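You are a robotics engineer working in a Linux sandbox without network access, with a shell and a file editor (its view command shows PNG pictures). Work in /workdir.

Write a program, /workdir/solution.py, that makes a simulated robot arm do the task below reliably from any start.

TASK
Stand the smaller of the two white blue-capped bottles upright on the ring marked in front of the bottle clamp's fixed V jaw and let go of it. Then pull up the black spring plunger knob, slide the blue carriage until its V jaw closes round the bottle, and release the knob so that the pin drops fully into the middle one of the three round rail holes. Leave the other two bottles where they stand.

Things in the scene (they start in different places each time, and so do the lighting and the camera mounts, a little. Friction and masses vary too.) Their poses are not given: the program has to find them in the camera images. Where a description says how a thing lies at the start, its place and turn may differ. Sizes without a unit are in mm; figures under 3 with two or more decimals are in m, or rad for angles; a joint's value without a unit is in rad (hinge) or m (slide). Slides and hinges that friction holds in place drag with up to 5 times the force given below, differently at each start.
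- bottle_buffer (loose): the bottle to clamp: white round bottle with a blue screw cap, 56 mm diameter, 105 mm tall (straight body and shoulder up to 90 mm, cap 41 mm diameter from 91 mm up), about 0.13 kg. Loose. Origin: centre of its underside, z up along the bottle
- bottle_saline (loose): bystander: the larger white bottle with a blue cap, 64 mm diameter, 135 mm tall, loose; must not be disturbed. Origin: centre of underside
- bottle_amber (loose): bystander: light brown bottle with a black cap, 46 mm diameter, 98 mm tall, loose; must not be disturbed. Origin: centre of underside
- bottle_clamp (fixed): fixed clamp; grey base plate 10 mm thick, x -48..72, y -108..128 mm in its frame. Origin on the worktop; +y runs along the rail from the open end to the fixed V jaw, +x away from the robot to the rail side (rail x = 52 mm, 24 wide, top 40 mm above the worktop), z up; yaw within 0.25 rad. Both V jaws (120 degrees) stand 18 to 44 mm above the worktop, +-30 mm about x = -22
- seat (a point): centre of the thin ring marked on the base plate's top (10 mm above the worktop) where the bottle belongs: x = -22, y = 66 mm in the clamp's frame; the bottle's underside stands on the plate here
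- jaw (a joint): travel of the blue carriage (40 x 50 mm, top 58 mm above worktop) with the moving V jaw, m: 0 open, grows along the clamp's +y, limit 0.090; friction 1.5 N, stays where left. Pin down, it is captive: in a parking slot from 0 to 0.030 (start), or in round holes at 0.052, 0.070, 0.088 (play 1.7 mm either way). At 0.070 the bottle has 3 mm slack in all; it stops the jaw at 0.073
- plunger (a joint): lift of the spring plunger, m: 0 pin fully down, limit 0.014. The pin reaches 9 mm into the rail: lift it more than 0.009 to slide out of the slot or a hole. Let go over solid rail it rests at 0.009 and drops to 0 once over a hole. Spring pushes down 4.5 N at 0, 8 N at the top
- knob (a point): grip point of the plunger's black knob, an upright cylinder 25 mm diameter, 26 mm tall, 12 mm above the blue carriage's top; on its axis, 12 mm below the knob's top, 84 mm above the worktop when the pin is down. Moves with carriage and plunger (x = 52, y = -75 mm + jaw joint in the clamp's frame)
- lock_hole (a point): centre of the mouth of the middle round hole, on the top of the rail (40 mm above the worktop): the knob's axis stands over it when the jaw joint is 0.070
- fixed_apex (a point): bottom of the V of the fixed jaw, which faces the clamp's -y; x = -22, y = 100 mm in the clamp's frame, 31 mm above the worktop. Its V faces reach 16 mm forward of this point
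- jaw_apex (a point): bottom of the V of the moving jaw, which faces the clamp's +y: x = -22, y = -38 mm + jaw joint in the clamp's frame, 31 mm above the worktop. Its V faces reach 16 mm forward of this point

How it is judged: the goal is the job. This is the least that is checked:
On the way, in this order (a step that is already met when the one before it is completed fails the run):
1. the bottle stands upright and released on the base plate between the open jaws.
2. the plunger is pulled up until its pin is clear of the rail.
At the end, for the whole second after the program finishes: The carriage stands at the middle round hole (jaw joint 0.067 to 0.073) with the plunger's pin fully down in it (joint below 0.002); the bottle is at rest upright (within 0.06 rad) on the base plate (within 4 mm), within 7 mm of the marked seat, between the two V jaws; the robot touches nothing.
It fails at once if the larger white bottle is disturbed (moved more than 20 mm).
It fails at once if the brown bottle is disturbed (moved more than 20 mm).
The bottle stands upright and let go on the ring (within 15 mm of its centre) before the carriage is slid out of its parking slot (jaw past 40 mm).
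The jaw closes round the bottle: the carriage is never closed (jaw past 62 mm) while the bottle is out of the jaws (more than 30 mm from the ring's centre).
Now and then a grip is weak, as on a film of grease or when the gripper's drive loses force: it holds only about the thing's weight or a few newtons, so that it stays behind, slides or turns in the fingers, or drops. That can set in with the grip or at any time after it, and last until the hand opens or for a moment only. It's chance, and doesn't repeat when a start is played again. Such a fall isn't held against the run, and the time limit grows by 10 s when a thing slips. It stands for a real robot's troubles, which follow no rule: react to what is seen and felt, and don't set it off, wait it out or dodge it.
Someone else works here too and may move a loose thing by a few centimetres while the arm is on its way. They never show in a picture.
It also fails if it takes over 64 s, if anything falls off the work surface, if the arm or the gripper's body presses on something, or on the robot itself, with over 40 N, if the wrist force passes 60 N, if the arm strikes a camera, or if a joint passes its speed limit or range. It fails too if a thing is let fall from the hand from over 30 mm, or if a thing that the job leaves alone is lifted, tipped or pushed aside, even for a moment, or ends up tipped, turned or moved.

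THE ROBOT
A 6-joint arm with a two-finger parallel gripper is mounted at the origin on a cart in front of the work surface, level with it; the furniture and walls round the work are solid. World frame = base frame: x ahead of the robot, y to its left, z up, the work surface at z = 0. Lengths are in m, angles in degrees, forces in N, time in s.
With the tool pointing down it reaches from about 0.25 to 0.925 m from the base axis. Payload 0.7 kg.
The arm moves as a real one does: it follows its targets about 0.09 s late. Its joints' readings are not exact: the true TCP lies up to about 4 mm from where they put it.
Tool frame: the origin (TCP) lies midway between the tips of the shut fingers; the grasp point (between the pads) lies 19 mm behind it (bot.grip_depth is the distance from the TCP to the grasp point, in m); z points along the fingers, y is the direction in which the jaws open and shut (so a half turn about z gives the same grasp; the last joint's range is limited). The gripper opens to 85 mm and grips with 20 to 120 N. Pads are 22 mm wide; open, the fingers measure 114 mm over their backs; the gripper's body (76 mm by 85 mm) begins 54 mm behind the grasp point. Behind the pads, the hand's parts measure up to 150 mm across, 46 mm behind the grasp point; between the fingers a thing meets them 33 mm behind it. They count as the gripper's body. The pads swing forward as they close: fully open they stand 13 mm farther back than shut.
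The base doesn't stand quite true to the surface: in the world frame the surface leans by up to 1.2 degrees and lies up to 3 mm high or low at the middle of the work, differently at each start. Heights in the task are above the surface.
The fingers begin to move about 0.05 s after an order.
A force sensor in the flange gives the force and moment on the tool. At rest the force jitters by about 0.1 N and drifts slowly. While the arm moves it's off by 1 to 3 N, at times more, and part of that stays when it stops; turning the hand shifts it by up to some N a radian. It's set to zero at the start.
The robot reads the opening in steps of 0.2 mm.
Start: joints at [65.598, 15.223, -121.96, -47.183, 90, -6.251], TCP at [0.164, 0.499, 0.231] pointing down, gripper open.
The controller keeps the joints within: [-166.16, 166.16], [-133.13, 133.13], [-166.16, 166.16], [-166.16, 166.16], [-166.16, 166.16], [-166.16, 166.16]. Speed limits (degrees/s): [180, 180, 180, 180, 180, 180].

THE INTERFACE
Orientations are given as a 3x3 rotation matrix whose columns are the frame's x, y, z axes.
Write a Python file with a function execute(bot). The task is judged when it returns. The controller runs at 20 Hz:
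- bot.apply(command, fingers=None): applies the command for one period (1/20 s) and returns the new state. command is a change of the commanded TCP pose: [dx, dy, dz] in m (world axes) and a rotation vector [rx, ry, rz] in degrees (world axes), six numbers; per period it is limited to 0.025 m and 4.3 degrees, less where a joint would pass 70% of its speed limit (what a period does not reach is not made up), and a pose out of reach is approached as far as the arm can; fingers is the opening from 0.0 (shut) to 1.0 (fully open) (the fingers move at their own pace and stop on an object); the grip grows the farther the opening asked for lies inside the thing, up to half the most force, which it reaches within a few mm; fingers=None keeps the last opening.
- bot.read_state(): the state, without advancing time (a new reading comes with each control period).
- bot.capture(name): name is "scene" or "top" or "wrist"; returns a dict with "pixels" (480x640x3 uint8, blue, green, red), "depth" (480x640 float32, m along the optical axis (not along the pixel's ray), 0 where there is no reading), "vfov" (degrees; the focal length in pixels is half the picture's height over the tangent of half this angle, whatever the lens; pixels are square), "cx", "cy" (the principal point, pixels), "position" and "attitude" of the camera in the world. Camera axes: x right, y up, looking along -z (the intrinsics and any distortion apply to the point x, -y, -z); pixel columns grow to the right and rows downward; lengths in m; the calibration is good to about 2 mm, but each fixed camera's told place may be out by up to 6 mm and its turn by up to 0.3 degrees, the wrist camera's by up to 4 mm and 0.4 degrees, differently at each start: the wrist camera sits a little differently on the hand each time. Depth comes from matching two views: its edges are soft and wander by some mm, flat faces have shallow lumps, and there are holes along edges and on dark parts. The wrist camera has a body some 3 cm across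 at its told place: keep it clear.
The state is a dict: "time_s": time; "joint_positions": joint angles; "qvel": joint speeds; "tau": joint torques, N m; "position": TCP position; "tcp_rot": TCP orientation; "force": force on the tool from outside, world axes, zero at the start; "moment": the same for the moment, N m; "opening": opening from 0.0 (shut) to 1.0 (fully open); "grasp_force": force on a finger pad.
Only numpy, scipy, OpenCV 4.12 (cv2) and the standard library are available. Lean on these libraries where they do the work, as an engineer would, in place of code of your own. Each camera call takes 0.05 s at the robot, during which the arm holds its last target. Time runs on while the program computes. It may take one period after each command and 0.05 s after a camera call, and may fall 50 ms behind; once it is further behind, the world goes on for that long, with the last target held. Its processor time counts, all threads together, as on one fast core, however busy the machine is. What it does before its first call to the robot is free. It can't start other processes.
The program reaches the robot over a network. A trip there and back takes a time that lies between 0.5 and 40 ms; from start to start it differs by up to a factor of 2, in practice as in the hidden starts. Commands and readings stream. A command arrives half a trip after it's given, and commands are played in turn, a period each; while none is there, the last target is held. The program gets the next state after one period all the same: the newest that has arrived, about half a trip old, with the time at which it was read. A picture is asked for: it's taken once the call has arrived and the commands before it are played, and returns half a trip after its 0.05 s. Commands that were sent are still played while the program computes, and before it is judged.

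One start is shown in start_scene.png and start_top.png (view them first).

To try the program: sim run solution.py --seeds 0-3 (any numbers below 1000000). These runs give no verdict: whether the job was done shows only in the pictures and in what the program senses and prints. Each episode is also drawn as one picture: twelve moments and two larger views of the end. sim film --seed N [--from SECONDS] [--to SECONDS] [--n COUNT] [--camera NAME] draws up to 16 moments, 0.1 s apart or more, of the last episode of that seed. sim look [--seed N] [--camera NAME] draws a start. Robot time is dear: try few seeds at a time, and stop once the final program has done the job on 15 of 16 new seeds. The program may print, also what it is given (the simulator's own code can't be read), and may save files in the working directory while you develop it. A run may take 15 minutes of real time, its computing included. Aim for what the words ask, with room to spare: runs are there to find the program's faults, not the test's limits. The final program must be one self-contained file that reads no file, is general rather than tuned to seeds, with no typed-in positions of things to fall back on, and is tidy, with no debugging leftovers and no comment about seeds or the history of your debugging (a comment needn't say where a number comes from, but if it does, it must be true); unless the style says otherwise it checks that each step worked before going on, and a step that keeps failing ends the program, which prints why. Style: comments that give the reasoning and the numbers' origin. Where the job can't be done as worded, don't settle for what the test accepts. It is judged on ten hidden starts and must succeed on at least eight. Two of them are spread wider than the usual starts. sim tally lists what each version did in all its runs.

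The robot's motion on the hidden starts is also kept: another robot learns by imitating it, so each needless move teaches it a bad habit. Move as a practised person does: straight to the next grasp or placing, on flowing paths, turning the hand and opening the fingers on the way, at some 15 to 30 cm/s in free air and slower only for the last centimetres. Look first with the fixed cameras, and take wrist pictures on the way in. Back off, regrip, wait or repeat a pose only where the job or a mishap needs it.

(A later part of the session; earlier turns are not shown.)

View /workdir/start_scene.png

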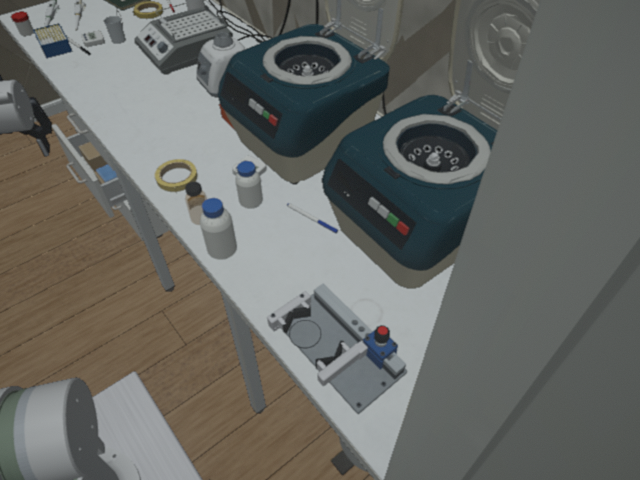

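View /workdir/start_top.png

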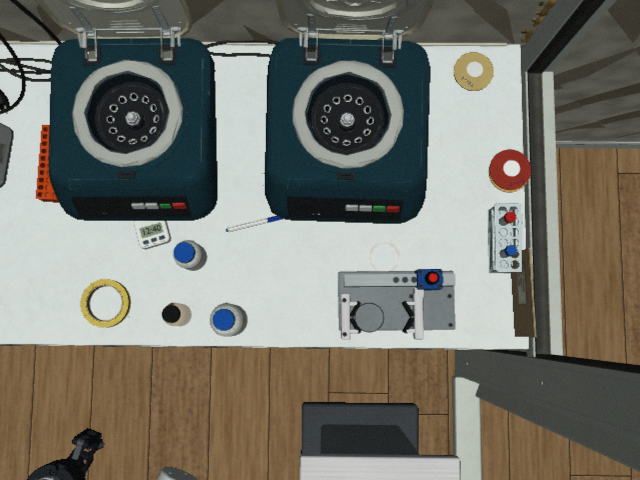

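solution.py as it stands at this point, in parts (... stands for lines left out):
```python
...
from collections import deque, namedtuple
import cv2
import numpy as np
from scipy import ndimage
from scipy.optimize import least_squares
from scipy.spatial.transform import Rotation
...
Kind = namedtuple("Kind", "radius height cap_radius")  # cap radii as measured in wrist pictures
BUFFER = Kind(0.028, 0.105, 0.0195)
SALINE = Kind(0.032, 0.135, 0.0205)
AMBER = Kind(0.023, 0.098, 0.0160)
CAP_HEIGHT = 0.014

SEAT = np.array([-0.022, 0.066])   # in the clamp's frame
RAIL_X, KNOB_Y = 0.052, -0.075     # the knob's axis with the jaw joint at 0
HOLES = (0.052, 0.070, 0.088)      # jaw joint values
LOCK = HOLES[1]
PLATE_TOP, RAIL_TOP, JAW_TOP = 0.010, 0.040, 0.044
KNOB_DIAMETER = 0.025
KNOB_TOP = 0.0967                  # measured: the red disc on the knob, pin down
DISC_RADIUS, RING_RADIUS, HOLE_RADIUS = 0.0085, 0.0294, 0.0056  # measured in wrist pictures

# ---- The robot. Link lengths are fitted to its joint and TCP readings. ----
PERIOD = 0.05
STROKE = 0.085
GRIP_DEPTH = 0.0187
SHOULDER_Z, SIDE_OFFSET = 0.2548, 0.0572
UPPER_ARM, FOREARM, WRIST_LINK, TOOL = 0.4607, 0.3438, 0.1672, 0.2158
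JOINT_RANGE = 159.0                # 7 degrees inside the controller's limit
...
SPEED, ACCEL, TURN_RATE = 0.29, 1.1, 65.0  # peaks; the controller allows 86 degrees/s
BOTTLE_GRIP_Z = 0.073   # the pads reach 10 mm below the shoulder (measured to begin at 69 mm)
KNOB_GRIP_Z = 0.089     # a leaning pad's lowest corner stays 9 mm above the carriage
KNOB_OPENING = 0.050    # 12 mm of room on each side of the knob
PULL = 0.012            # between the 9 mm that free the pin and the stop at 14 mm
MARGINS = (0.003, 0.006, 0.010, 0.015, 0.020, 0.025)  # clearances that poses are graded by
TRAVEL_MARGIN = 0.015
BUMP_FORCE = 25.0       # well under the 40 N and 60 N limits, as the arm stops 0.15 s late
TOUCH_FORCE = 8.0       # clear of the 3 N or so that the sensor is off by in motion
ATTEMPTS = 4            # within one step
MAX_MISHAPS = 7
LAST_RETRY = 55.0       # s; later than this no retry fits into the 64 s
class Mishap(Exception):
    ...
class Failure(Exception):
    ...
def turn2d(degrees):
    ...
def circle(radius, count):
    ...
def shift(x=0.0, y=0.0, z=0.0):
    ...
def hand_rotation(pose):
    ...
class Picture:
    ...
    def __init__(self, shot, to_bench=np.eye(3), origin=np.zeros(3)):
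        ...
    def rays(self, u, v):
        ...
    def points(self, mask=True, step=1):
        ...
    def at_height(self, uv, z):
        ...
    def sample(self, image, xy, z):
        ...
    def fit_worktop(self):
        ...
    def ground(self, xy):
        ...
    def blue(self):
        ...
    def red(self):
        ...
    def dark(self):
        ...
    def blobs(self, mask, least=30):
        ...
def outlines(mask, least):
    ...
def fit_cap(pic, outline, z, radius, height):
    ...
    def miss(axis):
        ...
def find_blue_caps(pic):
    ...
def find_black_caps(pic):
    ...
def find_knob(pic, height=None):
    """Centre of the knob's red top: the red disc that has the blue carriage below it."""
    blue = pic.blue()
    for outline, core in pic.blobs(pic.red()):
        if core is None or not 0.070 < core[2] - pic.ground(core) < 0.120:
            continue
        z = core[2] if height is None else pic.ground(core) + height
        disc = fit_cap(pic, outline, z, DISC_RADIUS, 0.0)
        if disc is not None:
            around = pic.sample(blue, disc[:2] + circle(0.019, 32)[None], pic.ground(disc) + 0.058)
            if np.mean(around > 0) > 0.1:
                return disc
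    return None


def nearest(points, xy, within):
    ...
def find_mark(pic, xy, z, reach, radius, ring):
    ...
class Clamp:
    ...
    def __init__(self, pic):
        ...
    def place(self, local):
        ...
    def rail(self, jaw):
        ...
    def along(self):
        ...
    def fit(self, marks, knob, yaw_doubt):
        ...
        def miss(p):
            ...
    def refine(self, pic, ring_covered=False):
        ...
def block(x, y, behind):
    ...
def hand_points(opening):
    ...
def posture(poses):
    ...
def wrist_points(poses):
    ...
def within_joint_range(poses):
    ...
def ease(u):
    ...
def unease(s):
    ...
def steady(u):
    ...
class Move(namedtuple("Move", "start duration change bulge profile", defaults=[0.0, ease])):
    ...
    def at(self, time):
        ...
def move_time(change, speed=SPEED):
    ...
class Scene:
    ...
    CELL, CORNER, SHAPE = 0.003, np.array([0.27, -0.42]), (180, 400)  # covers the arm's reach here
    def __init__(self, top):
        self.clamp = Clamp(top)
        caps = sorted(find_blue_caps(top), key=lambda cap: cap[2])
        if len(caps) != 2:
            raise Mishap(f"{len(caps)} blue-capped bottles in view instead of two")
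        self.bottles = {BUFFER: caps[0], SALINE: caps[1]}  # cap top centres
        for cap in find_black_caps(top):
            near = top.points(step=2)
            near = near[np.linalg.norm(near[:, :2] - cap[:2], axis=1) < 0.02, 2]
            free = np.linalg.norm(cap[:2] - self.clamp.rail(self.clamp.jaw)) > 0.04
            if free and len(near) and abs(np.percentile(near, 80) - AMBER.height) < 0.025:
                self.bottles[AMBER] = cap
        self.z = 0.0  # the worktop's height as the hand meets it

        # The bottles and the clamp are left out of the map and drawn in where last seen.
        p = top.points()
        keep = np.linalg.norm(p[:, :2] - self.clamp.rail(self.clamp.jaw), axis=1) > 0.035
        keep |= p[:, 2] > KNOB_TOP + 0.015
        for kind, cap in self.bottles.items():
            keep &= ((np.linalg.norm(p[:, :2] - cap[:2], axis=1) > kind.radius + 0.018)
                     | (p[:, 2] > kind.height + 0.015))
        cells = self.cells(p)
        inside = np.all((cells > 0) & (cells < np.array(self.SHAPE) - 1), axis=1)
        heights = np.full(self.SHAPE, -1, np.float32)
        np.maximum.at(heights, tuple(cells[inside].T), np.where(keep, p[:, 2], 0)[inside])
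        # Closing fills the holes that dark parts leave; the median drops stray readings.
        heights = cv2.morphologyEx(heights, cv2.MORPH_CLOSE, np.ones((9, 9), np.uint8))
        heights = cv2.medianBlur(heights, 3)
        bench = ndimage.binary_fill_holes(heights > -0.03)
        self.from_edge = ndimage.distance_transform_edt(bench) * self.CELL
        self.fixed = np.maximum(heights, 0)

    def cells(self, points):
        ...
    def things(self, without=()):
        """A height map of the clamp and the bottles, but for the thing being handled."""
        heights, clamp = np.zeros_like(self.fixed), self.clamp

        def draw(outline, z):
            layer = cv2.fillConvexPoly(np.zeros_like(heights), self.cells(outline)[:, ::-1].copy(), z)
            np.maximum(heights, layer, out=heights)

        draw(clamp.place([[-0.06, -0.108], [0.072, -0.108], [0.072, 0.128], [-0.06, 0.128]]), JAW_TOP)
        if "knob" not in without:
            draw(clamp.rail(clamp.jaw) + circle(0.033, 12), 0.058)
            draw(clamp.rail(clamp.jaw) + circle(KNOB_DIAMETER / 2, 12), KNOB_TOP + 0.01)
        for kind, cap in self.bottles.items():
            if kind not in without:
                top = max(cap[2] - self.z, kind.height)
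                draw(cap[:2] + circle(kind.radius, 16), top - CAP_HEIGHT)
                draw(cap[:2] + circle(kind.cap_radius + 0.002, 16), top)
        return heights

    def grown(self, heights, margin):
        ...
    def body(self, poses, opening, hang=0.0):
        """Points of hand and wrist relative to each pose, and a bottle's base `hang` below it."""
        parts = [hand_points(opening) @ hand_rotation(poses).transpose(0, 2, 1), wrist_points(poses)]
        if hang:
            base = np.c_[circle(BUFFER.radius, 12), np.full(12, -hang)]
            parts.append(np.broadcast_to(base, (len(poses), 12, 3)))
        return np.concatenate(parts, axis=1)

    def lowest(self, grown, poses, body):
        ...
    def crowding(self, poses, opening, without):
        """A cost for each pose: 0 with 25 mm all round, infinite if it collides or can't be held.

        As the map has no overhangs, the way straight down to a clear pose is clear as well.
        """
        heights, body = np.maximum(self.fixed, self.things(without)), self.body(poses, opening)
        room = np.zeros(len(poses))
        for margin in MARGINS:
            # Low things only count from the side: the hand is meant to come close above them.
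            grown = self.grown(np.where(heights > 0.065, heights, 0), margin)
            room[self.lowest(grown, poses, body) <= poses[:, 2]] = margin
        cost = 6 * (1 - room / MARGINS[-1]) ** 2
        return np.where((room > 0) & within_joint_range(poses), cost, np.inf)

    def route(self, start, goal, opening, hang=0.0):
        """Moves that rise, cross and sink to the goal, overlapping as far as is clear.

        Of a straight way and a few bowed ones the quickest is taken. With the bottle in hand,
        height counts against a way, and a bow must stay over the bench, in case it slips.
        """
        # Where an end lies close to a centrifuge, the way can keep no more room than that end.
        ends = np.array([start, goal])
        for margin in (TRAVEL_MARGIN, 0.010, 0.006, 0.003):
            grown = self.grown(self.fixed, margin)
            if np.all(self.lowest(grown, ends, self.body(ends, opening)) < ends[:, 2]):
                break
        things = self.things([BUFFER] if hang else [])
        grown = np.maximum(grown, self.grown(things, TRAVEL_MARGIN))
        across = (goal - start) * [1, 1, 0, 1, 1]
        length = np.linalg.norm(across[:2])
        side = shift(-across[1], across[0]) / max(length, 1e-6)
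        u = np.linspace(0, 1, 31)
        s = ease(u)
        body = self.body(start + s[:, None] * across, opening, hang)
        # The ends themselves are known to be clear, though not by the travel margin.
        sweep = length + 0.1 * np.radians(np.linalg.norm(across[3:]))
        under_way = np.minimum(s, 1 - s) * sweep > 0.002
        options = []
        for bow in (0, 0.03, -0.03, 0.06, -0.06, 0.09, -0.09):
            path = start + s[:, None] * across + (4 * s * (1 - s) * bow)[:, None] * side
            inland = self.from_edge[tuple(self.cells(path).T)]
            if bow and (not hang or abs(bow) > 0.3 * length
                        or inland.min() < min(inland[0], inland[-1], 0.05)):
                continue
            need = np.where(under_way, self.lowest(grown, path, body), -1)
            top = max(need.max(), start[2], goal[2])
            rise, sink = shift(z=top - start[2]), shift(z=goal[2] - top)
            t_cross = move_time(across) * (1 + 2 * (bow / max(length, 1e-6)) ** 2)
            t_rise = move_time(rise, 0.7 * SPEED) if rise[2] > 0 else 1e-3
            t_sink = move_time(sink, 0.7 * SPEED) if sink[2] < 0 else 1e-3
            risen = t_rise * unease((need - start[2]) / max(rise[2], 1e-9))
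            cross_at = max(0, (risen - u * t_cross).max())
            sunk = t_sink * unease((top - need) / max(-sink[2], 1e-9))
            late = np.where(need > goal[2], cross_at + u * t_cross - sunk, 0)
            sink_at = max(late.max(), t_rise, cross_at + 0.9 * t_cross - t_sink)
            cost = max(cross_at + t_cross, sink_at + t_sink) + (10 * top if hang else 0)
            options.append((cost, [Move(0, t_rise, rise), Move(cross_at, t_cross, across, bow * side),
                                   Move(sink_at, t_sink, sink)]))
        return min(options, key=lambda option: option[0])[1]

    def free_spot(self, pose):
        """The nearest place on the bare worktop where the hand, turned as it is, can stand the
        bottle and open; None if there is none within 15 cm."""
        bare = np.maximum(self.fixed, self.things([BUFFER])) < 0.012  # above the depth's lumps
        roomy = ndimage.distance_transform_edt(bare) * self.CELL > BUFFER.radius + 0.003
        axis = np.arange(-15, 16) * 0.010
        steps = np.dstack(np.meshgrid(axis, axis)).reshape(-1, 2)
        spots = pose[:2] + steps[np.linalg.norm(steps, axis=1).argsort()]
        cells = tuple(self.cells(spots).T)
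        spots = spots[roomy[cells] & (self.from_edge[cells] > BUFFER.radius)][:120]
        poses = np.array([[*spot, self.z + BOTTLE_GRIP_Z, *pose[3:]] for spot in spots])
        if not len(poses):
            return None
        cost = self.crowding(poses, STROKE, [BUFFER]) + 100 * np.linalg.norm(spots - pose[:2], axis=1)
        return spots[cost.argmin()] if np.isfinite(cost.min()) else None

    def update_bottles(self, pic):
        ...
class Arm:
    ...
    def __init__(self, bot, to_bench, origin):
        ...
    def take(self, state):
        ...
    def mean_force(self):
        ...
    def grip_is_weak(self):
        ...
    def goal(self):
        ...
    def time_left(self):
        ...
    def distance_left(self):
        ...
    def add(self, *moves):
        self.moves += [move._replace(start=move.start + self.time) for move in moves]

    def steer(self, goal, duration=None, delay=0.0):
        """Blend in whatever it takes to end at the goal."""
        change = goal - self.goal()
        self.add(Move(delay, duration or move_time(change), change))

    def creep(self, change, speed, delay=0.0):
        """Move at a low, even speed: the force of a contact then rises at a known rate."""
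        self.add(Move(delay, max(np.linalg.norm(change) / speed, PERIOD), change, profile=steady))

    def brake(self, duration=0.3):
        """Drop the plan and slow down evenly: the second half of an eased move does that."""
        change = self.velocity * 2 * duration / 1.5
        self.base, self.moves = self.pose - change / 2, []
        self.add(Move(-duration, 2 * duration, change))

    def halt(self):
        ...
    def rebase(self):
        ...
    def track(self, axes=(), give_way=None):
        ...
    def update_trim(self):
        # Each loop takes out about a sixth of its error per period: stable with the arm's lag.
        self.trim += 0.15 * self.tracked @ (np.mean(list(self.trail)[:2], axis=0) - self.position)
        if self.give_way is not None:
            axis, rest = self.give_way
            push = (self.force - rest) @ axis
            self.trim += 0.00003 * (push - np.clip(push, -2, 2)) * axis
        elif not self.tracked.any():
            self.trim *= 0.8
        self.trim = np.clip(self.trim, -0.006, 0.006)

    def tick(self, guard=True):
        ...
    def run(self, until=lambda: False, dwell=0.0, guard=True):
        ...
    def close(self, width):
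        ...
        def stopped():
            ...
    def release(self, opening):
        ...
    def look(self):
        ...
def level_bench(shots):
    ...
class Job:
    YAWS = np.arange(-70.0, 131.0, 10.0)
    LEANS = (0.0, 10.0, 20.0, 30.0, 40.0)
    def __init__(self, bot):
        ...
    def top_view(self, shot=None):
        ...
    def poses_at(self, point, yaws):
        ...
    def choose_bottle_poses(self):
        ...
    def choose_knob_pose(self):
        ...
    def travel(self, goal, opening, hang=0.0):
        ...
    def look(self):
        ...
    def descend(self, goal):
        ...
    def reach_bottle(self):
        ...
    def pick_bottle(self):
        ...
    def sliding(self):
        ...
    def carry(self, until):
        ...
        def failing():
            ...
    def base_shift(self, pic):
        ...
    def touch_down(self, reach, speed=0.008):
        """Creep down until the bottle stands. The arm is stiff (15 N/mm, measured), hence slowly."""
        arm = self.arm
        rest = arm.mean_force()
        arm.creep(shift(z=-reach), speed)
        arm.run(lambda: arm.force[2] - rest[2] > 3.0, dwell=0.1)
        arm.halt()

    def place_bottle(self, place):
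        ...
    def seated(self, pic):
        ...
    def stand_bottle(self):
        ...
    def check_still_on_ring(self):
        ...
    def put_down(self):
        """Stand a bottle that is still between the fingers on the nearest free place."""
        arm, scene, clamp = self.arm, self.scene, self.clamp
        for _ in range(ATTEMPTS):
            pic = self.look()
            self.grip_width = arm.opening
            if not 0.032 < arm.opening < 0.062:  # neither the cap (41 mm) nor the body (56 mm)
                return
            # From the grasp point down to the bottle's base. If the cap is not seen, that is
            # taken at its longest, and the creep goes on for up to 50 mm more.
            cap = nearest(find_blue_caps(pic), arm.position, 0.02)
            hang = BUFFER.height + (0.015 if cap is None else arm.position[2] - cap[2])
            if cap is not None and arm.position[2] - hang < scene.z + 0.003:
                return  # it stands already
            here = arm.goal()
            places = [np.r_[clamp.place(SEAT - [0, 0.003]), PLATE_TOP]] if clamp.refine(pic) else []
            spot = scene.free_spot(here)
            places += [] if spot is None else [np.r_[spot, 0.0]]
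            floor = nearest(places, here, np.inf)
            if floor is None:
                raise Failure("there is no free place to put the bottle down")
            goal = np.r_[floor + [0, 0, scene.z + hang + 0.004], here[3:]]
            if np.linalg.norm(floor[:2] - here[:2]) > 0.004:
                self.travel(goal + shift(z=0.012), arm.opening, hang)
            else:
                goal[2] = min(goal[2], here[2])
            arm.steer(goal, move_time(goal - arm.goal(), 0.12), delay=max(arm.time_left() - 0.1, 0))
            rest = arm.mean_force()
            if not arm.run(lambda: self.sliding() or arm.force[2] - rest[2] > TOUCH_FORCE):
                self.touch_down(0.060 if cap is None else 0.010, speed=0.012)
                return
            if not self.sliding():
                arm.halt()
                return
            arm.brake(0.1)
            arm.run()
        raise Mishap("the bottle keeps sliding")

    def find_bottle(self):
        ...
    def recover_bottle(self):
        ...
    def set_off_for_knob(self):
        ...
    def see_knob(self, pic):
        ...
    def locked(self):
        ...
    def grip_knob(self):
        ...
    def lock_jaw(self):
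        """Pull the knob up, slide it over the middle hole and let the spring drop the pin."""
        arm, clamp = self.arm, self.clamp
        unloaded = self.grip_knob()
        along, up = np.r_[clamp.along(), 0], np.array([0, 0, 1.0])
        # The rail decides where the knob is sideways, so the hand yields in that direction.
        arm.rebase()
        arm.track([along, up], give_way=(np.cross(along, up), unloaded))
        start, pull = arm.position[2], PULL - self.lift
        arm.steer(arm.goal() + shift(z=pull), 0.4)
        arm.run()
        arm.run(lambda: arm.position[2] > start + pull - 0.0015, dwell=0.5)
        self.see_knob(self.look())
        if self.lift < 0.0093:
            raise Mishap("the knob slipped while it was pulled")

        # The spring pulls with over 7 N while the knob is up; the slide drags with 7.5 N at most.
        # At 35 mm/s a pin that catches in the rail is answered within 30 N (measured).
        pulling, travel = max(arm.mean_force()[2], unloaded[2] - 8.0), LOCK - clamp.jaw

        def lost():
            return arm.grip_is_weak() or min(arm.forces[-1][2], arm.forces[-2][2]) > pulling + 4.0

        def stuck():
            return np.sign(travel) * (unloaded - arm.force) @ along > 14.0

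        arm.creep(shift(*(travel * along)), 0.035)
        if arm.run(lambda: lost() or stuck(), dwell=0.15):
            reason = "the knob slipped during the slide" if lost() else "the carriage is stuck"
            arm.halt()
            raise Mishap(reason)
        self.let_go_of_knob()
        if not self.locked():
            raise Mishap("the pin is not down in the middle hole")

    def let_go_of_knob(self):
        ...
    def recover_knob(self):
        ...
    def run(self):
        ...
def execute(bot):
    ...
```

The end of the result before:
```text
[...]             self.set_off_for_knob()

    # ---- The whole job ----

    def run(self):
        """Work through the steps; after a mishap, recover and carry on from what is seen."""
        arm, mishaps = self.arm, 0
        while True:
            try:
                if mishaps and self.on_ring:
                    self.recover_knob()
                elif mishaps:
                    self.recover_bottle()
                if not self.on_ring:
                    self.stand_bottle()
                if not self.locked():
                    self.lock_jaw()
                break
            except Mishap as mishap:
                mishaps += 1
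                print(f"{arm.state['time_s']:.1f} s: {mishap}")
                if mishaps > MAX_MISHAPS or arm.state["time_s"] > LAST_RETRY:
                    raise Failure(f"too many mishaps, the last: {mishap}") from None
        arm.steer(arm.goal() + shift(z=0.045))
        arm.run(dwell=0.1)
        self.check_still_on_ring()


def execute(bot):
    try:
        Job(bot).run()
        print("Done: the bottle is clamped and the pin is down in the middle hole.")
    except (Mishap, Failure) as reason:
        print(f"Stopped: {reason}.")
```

```bash
cd /workdir; python3 - <<'E'
s=open('solution.py').read()
def rep(a,b):
    global s
    assert s.count(a)==1,a
    s=s.replace(a,b)
rep("# The bottles and the clamp are left out of the map and drawn in where last seen.","# The bottles and the carriage move, so they are left out here and drawn in as last seen.")
rep("""            layer = cv2.fillConvexPoly(np.zeros_like(heights), self.cells(outline)[:, ::-1].copy(), z)
            np.maximum(heights, layer, out=heights)

        draw(clamp.place([[-0.06, -0.108], [0.072, -0.108], [0.072, 0.128], [-0.06, 0.128]]), JAW_TOP)
""","""            corners = self.cells(outline)[:, ::-1].copy()
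            np.maximum(heights, cv2.fillConvexPoly(np.zeros_like(heights), corners, z), out=heights)

        draw(clamp.place(FOOTPRINT), JAW_TOP)
""")
rep("circle(0.033, 12), 0.058)","circle(0.033, 12), CARRIAGE_TOP)")
rep("""            around = pic.sample(blue, disc[:2] + circle(0.019, 32)[None], pic.ground(disc) + 0.058)
""","""            around = pic.sample(blue, disc[:2] + circle(0.019, 32)[None],
                                pic.ground(disc) + CARRIAGE_TOP)
""")
rep("PLATE_TOP, RAIL_TOP, JAW_TOP = 0.010, 0.040, 0.044\n","""FOOTPRINT = [[-0.06, -0.108], [0.072, -0.108], [0.072, 0.128], [-0.06, 0.128]]  # plate and jaws
PLATE_TOP, RAIL_TOP, JAW_TOP, CARRIAGE_TOP = 0.010, 0.040, 0.044, 0.058
""")
rep("""        parts = [hand_points(opening) @ hand_rotation(poses).transpose(0, 2, 1), wrist_points(poses)]
""","""        hand = hand_points(opening) @ hand_rotation(poses).transpose(0, 2, 1)
        parts = [hand, wrist_points(poses)]
""")
rep("""        room = np.zeros(len(poses))
        for margin in MARGINS:
            # Low things only count from the side: the hand is meant to come close above them.
            grown = self.grown(np.where(heights > 0.065, heights, 0), margin)
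""","""        heights[heights < 0.065] = 0  # the fingertips are meant to work just above the clamp
        room = np.zeros(len(poses))
        for margin in MARGINS:
            grown = self.grown(heights, margin)
""")
rep("""            options.append((cost, [Move(0, t_rise, rise), Move(cross_at, t_cross, across, bow * side),
""","""            options.append((cost, [Move(0, t_rise, rise),
                                   Move(cross_at, t_cross, across, bow * side),
""")
rep("""            risen = t_rise""","""            # Cross only once high enough for all that follows; sink only as far as is clear.
            risen = t_rise""")
rep("""        cost = self.crowding(poses, STROKE, [BUFFER]) + 100 * np.linalg.norm(spots - pose[:2], axis=1)
""","""        cost = self.crowding(poses, STROKE, [BUFFER])
        cost += 100 * np.linalg.norm(spots - pose[:2], axis=1)
""")
rep('"""Creep down until the bottle stands. The arm is stiff (15 N/mm, measured), hence slowly."""','"""Creep down until the bottle stands; slowly, as the arm is stiff (about 15 N/mm)."""')
rep("""def creep(self, change, speed, delay=0.0):""","def creep(self, change, speed):")
rep("Move(delay, max(np.linalg.norm(change) / speed","Move(0, max(np.linalg.norm(change) / speed")
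rep("def brake(self, duration=0.3):","def brake(self, duration):")
rep("""        arm, scene, clamp = self.arm, self.scene, self.clamp
        for _ in range(ATTEMPTS):
""","""        arm, scene, clamp = self.arm, self.scene, self.clamp
        blocked = False
        for _ in range(ATTEMPTS):
""")
rep("""            places = [np.r_[clamp.place(SEAT - [0, 0.003]), PLATE_TOP]] if clamp.refine(pic) else []
            spot = scene.free_spot(here)
            places += [] if spot is None else [np.r_[spot, 0.0]]
""","""            spot = scene.free_spot(here)
            places = [] if spot is None else [np.r_[spot, 0.0]]
            if not blocked and clamp.refine(pic):
                places.append(np.r_[clamp.place(SEAT - [0, 0.003]), PLATE_TOP])
""")
rep("""            if not self.sliding():
                arm.halt()
                return
            arm.brake(0.1)
            arm.run()
        raise Mishap("the bottle keeps sliding")
""","""            if self.sliding():
                arm.brake(0.1)
            else:
                arm.halt()
                if arm.position[2] < goal[2] + 0.012:
                    return
                blocked = True  # it met a jaw: letting go here would drop it
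                arm.steer(arm.goal() + shift(z=0.016))
            arm.run()
        raise Mishap("the bottle could not be put down")
""")
rep("""        # Each loop takes out about a sixth of its error per period: stable with the arm's lag.
""","""        # The gains are low, so that both loops stay stable despite the arm's lag.
""")
rep("""        pulling, travel = max(arm.mean_force()[2], unloaded[2] - 8.0), LOCK - clamp.jaw
""","""        pulling = max(arm.mean_force()[2], unloaded[2] - 8.0)  # any more is the plunger's stop
        travel = LOCK - clamp.jaw
""")
rep("""        if self.lift < 0.0093:
""","""        if self.lift < 0.0093:  # the pin clears the rail at 9 mm
""")
open('solution.py','w').write(s)
E
awk 'length>100{print FILENAME": "FNR": "length": "$0}' solution.py; sed -n '/    def run(self, until/,/def reach_bottle/p' solution.py | head -150; sim run solution.py --seeds 1000-1015 | grep -v "^  printed" | sed 's/(forces smoothed.*limit)//' | tee final.txt | grep -v drawn; sim tally | tail -2
```

```text
solution.py: 807: 103:         cost += np.abs(ends[0][:, 3] - clamp.yaw) / 40 + np.abs(ends[0][:, 4] - self.arm.pose[4]) / 100
    def run(self, until=lambda: False, dwell=0.0, guard=True):
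        """Play the moves and then dwell; returns True if the condition cut that short."""
        for _ in range(int(np.ceil((self.time_left() + dwell) / PERIOD - 1e-6))):
            if until():
                return True
            self.tick(guard)
        return until()

    def close(self, width):
        """Shut the fingers on a thing of this width and check that they have it."""
        # Well inside the thing: that gives the full grip, and catches a sliding bottle by its cap.
        self.fingers = width / 2
        openings = deque([np.inf], maxlen=3)

        def stopped():
            openings.append(self.opening)
            return np.ptp(openings) < 0.0005 and self.opening < width + 0.004

        self.run(stopped, dwell=1.2)
        if not -0.008 < self.opening - width < 0.003:  # the pads give 2 to 3.5 mm (measured)
            raise Mishap(f"the fingers closed to {self.opening * 1e3:.0f} mm, "
                         f"not {width * 1e3:.0f} mm")

    def release(self, opening):
        """Open; returns as soon as the pads are 3 mm off the thing, so the hand can leave."""
        clear = min(self.opening + 0.006, opening - 0.001)
        self.fingers = opening
        self.run(lambda: self.opening > clear, dwell=1.0, guard=False)

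    def look(self):
        pic = Picture(self.bot.capture("wrist"), self.to_bench, self.origin)
        self.take(self.bot.read_state())
        self.trail.extend([self.pose[:3]] * 2)  # the arm has caught up meanwhile
        pic.pos -= self.camera_error * self.rot[:, 1]
        return pic.fit_worktop()


# ======================================= The job =======================================

def level_bench(shots):
    """The worktop's tilt from the fixed cameras. Their heights are too rough to use (1 cm), so
    it is laid through z = 0 at the middle of the work, which is true to 3 mm."""
    pics = [Picture(shot).fit_worktop() for shot in shots]
    slope = np.mean([pic.plane[:2] for pic in pics], axis=0)
    things = find_blue_caps(pics[0]) + [find_knob(pics[0], KNOB_TOP)]
    things = [thing[:2] for thing in things if thing is not None]
    if not things:
        raise Mishap("neither the bottles nor the clamp are in view")
    return Rotation.from_rotvec([-slope[1], slope[0], 0]).as_matrix(), np.r_[np.mean(things, 0), 0]


class Job:
    YAWS = np.arange(-70.0, 131.0, 10.0)
    LEANS = (0.0, 10.0, 20.0, 30.0, 40.0)

    def __init__(self, bot):
        self.bot = bot
        shots = [bot.capture("top"), bot.capture("scene")]
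        to_bench, middle = level_bench(shots)
        # Turn about the middle of the work, so that bench and world coordinates agree there.
        self.frame = to_bench, middle - to_bench.T @ middle
        self.scene = Scene(self.top_view(shots[0]))
        self.clamp = self.scene.clamp
        self.seat_from_top = self.clamp.place(SEAT)
        self.arm = Arm(bot, *self.frame)
        self.home = self.arm.pose.copy()
        self.holding = self.on_ring = False
        self.cap_in_hand = self.cap_in_view = self.grip_width = None  # noted at each grip
        self.knob_pose, self.lift = None, 0.0

    def top_view(self, shot=None):
        """The top camera's picture, lowered or raised to put its own worktop at z = 0."""
        pic = Picture(shot or self.bot.capture("top"), *self.frame).fit_worktop()
        pic.pos[2] -= pic.ground(pic.pos)
        pic.plane[2] -= pic.ground(pic.pos)
        return pic

    # ---- Choosing the hand's poses ----

    def poses_at(self, point, yaws):
        return np.array([[*point, yaw, lean] for lean in self.LEANS for yaw in yaws])

    def choose_bottle_poses(self):
        """Pick and place poses with room around them and little turning in between.

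        They share their lean, since the bottle has to stay upright.
        """
        scene, shape = self.scene, (len(self.LEANS), len(self.YAWS))
        cap = scene.bottles[BUFFER]
        picks = self.poses_at(cap + [0, 0, BOTTLE_GRIP_Z - BUFFER.height], self.YAWS)
        places = self.poses_at([*self.clamp.place(SEAT), scene.z + PLATE_TOP + BOTTLE_GRIP_Z],
                               self.YAWS)
        pick_cost = (scene.crowding(picks, STROKE, [BUFFER]) + picks[:, 4] / 300
                     + np.abs(picks[:, 4] - self.arm.pose[4]) / 150
                     + np.abs(picks[:, 3] - self.arm.pose[3]) / 300)
        # With the fingers in line with the rail the camera sees the ring past the bottle.
        place_cost = (scene.crowding(places, STROKE, [BUFFER])
                      + ((places[:, 3] - self.clamp.yaw) / 70) ** 2)
        cost = (pick_cost.reshape(shape)[:, :, None] + place_cost.reshape(shape)[:, None, :]
                + np.abs(self.YAWS[:, None] - self.YAWS) / 200)
        if np.isinf(cost.min()):
            raise Mishap("there is no room for the hand round the bottle")
        lean, pick, place = np.unravel_index(cost.argmin(), cost.shape)
        return picks[lean * shape[1] + pick], places[lean * shape[1] + place]

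    def choose_knob_pose(self):
        """A pose that is clear at both ends of the slide, best with the fingers in line with
        the rail: then a pad pushes the knob along, and friction only has to hold the spring."""
        clamp, turns = self.clamp, np.arange(-40.0, 41.0, 10.0)
        ends = [self.poses_at([*clamp.rail(jaw), clamp.z + KNOB_GRIP_Z], clamp.yaw + turns)
                for jaw in (clamp.jaw, LOCK)]
        cost = self.scene.crowding(np.vstack(ends), KNOB_OPENING, ["knob"]).reshape(2, -1).max(0)
        cost += np.abs(ends[0][:, 3] - clamp.yaw) / 40 + np.abs(ends[0][:, 4] - self.arm.pose[4]) / 100
        if np.isinf(cost.min()):
            raise Mishap("there is no room for the hand round the knob")
        return ends[0][cost.argmin()]

    def travel(self, goal, opening, hang=0.0):
        self.arm.add(*self.scene.route(self.arm.goal(), goal, opening, hang))

    def look(self):
        pic = self.arm.look()
        self.scene.z = pic.ground(pic.pos)
        return pic

    def descend(self, goal):
        """The last stretch of a reach, straight down; nothing should be felt on it."""
        arm = self.arm
        rest = arm.mean_force()
        arm.steer(goal, move_time(goal - arm.goal(), 0.6 * SPEED))
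        if arm.run(lambda: np.linalg.norm(arm.force - rest) > TOUCH_FORCE, dwell=PERIOD):
            arm.halt()
            raise Mishap("the hand met something on its way down")

    # ---- Picking the bottle up ----

    def reach_bottle(self):
seed 1000: ran (13.49 s, 0.06 s of it while the program computed)
  peaks : {'wrist_N': 14.79, 'joint_speed': 0.3}; upsets: ['bottle_buffer was moved 30 mm at 1.5 s']
    Done: the bottle is clamped and the pin is down in the middle hole.
seed 1001: ran (17.54 s, 0.09 s of it while the program computed)
  peaks : {'wrist_N': 17.98, 'joint_speed': 0.53}; upsets: ['bottle_buffer was moved 31 mm at 1.8 s']
    4.0 s: the grip on the bottle is failing
    Done: the bottle is clamped and the pin is down in the middle hole.
seed 1002: ran (14.82 s, 0.09 s of it while the program computed)
  peaks : {'wrist_N': 13.76, 'joint_speed': 0.21}
    Done: the bottle is clamped and the pin is down in the middle hole.
seed 1003: ran (13.54 s, 0.07 s of it while the program computed)
  peaks : {'wrist_N': 15.27, 'joint_speed': 0.2}; upsets: ['bottle_buffer was moved 34 mm at 1.6 s']
    Done: the bottle is clamped and the pin is down in the middle hole.
seed 1004: ran (14.33 s, 0.07 s of it while the program computed)
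  peaks : {'wrist_N': 15.78, 'joint_speed': 0.35}; upsets: ['bottle_buffer was moved 32 mm at 1.7 s']
    Done: the bottle is clamped and the pin is down in the middle hole.
seed 1005: ran (12.98 s, 0.15 s of it while the program computed)
  peaks : {'wrist_N': 16.1, 'joint_speed': 0.28}
    Done: the bottle is clamped and the pin is down in the middle hole.
seed 1006: ran (13.95 s, 0.09 s of it while the program computed)
  peaks : {'wrist_N': 14.11, 'joint_speed': 0.35}; upsets: ['bottle_buffer was moved 27 mm at 1.6 s']
    Done: the bottle is clamped and the pin is down in the middle hole.
seed 1007: ran (13.82 s, 0.05 s of it while the program computed)
  peaks : {'wrist_N': 15.92, 'joint_speed': 0.54}; upsets: ['bottle_buffer was moved 19 mm at 1.6 s']
    Done: the bottle is clamped and the pin is down in the middle hole.
seed 1008: ran (12.59 s, 0.07 s of it while the program computed)
  peaks : {'wrist_N': 15.09, 'joint_speed': 0.26}; upsets: ['bottle_buffer was moved 19 mm at 1.4 s']
    Done: the bottle is clamped and the pin is down in the middle hole.
seed 1009: ran (6.35 s, 0.12 s of it while the program computed)
  peaks : {'wrist_N': 0.15, 'joint_speed': 0.03}
    0.3 s: there is no room for the hand round the bottle
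    0.9 s: there is no room for the hand round the bottle
    1.6 s: there is no room for the hand round the bottle
    2.2 s: there is no room for the hand round the bottle
    2.9 s: there is no room for the hand round the bottle
    3.6 s: there is no room for the hand round the bottle
    4.3 s: there is no room for the hand round the bottle
    5.0 s: there is no room for the hand round the bottle
    Stopped: too many mishaps, the last: there is no room for the hand round the bottle.
seed 1010: ran (12.55 s, 0.07 s of it while the program computed)
  peaks : {'wrist_N': 14.84, 'joint_speed': 0.44}
    Done: the bottle is clamped and the pin is down in the middle hole.
seed 1011: ran (13.79 s, 0.11 s of it while the program computed)
  peaks : {'wrist_N': 17.66, 'joint_speed': 0.19}; upsets: ['bottle_buffer was moved 32 mm at 1.9 s']
    Done: the bottle is clamped and the pin is down in the middle hole.
seed 1012: ran (13.43 s, 0.05 s of it while the program computed)
  peaks : {'wrist_N': 15.84, 'joint_speed': 0.27}
    Done: the bottle is clamped and the pin is down in the middle hole.
seed 1013: ran (16.56 s, 0.05 s of it while the program computed)
  peaks : {'wrist_N': 16.18, 'joint_speed': 0.19}; upsets: ['bottle_buffer was moved 30 mm at 1.6 s']
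    5.6 s: the grip on the bottle is failing
    Done: the bottle is clamped and the pin is down in the middle hole.
seed 1014: ran (13.34 s)
  peaks : {'wrist_N': 13.61, 'joint_speed': 0.24}
    Done: the bottle is clamped and the pin is down in the middle hole.
seed 1015: ran (15.57 s, 0.14 s of it while the program computed)
  peaks : {'wrist_N': 13.32, 'joint_speed': 0.45}; upsets: ['bottle_buffer was moved 29 mm at 1.4 s']
    Done: the bottle is clamped and the pin is down in the middle hole.
16 run
version 18, dev.py: 1 runs, on seeds 20; peak wrist force 13 N, highest fall 0 mm, largest shift of a thing to be left alone 0 mm
version 19, solution.py as it stands: 16 runs, on seeds 1000-1015; peak wrist force 18 N, highest fall 0 mm, largest shift of a thing to be left alone 0 mm
```

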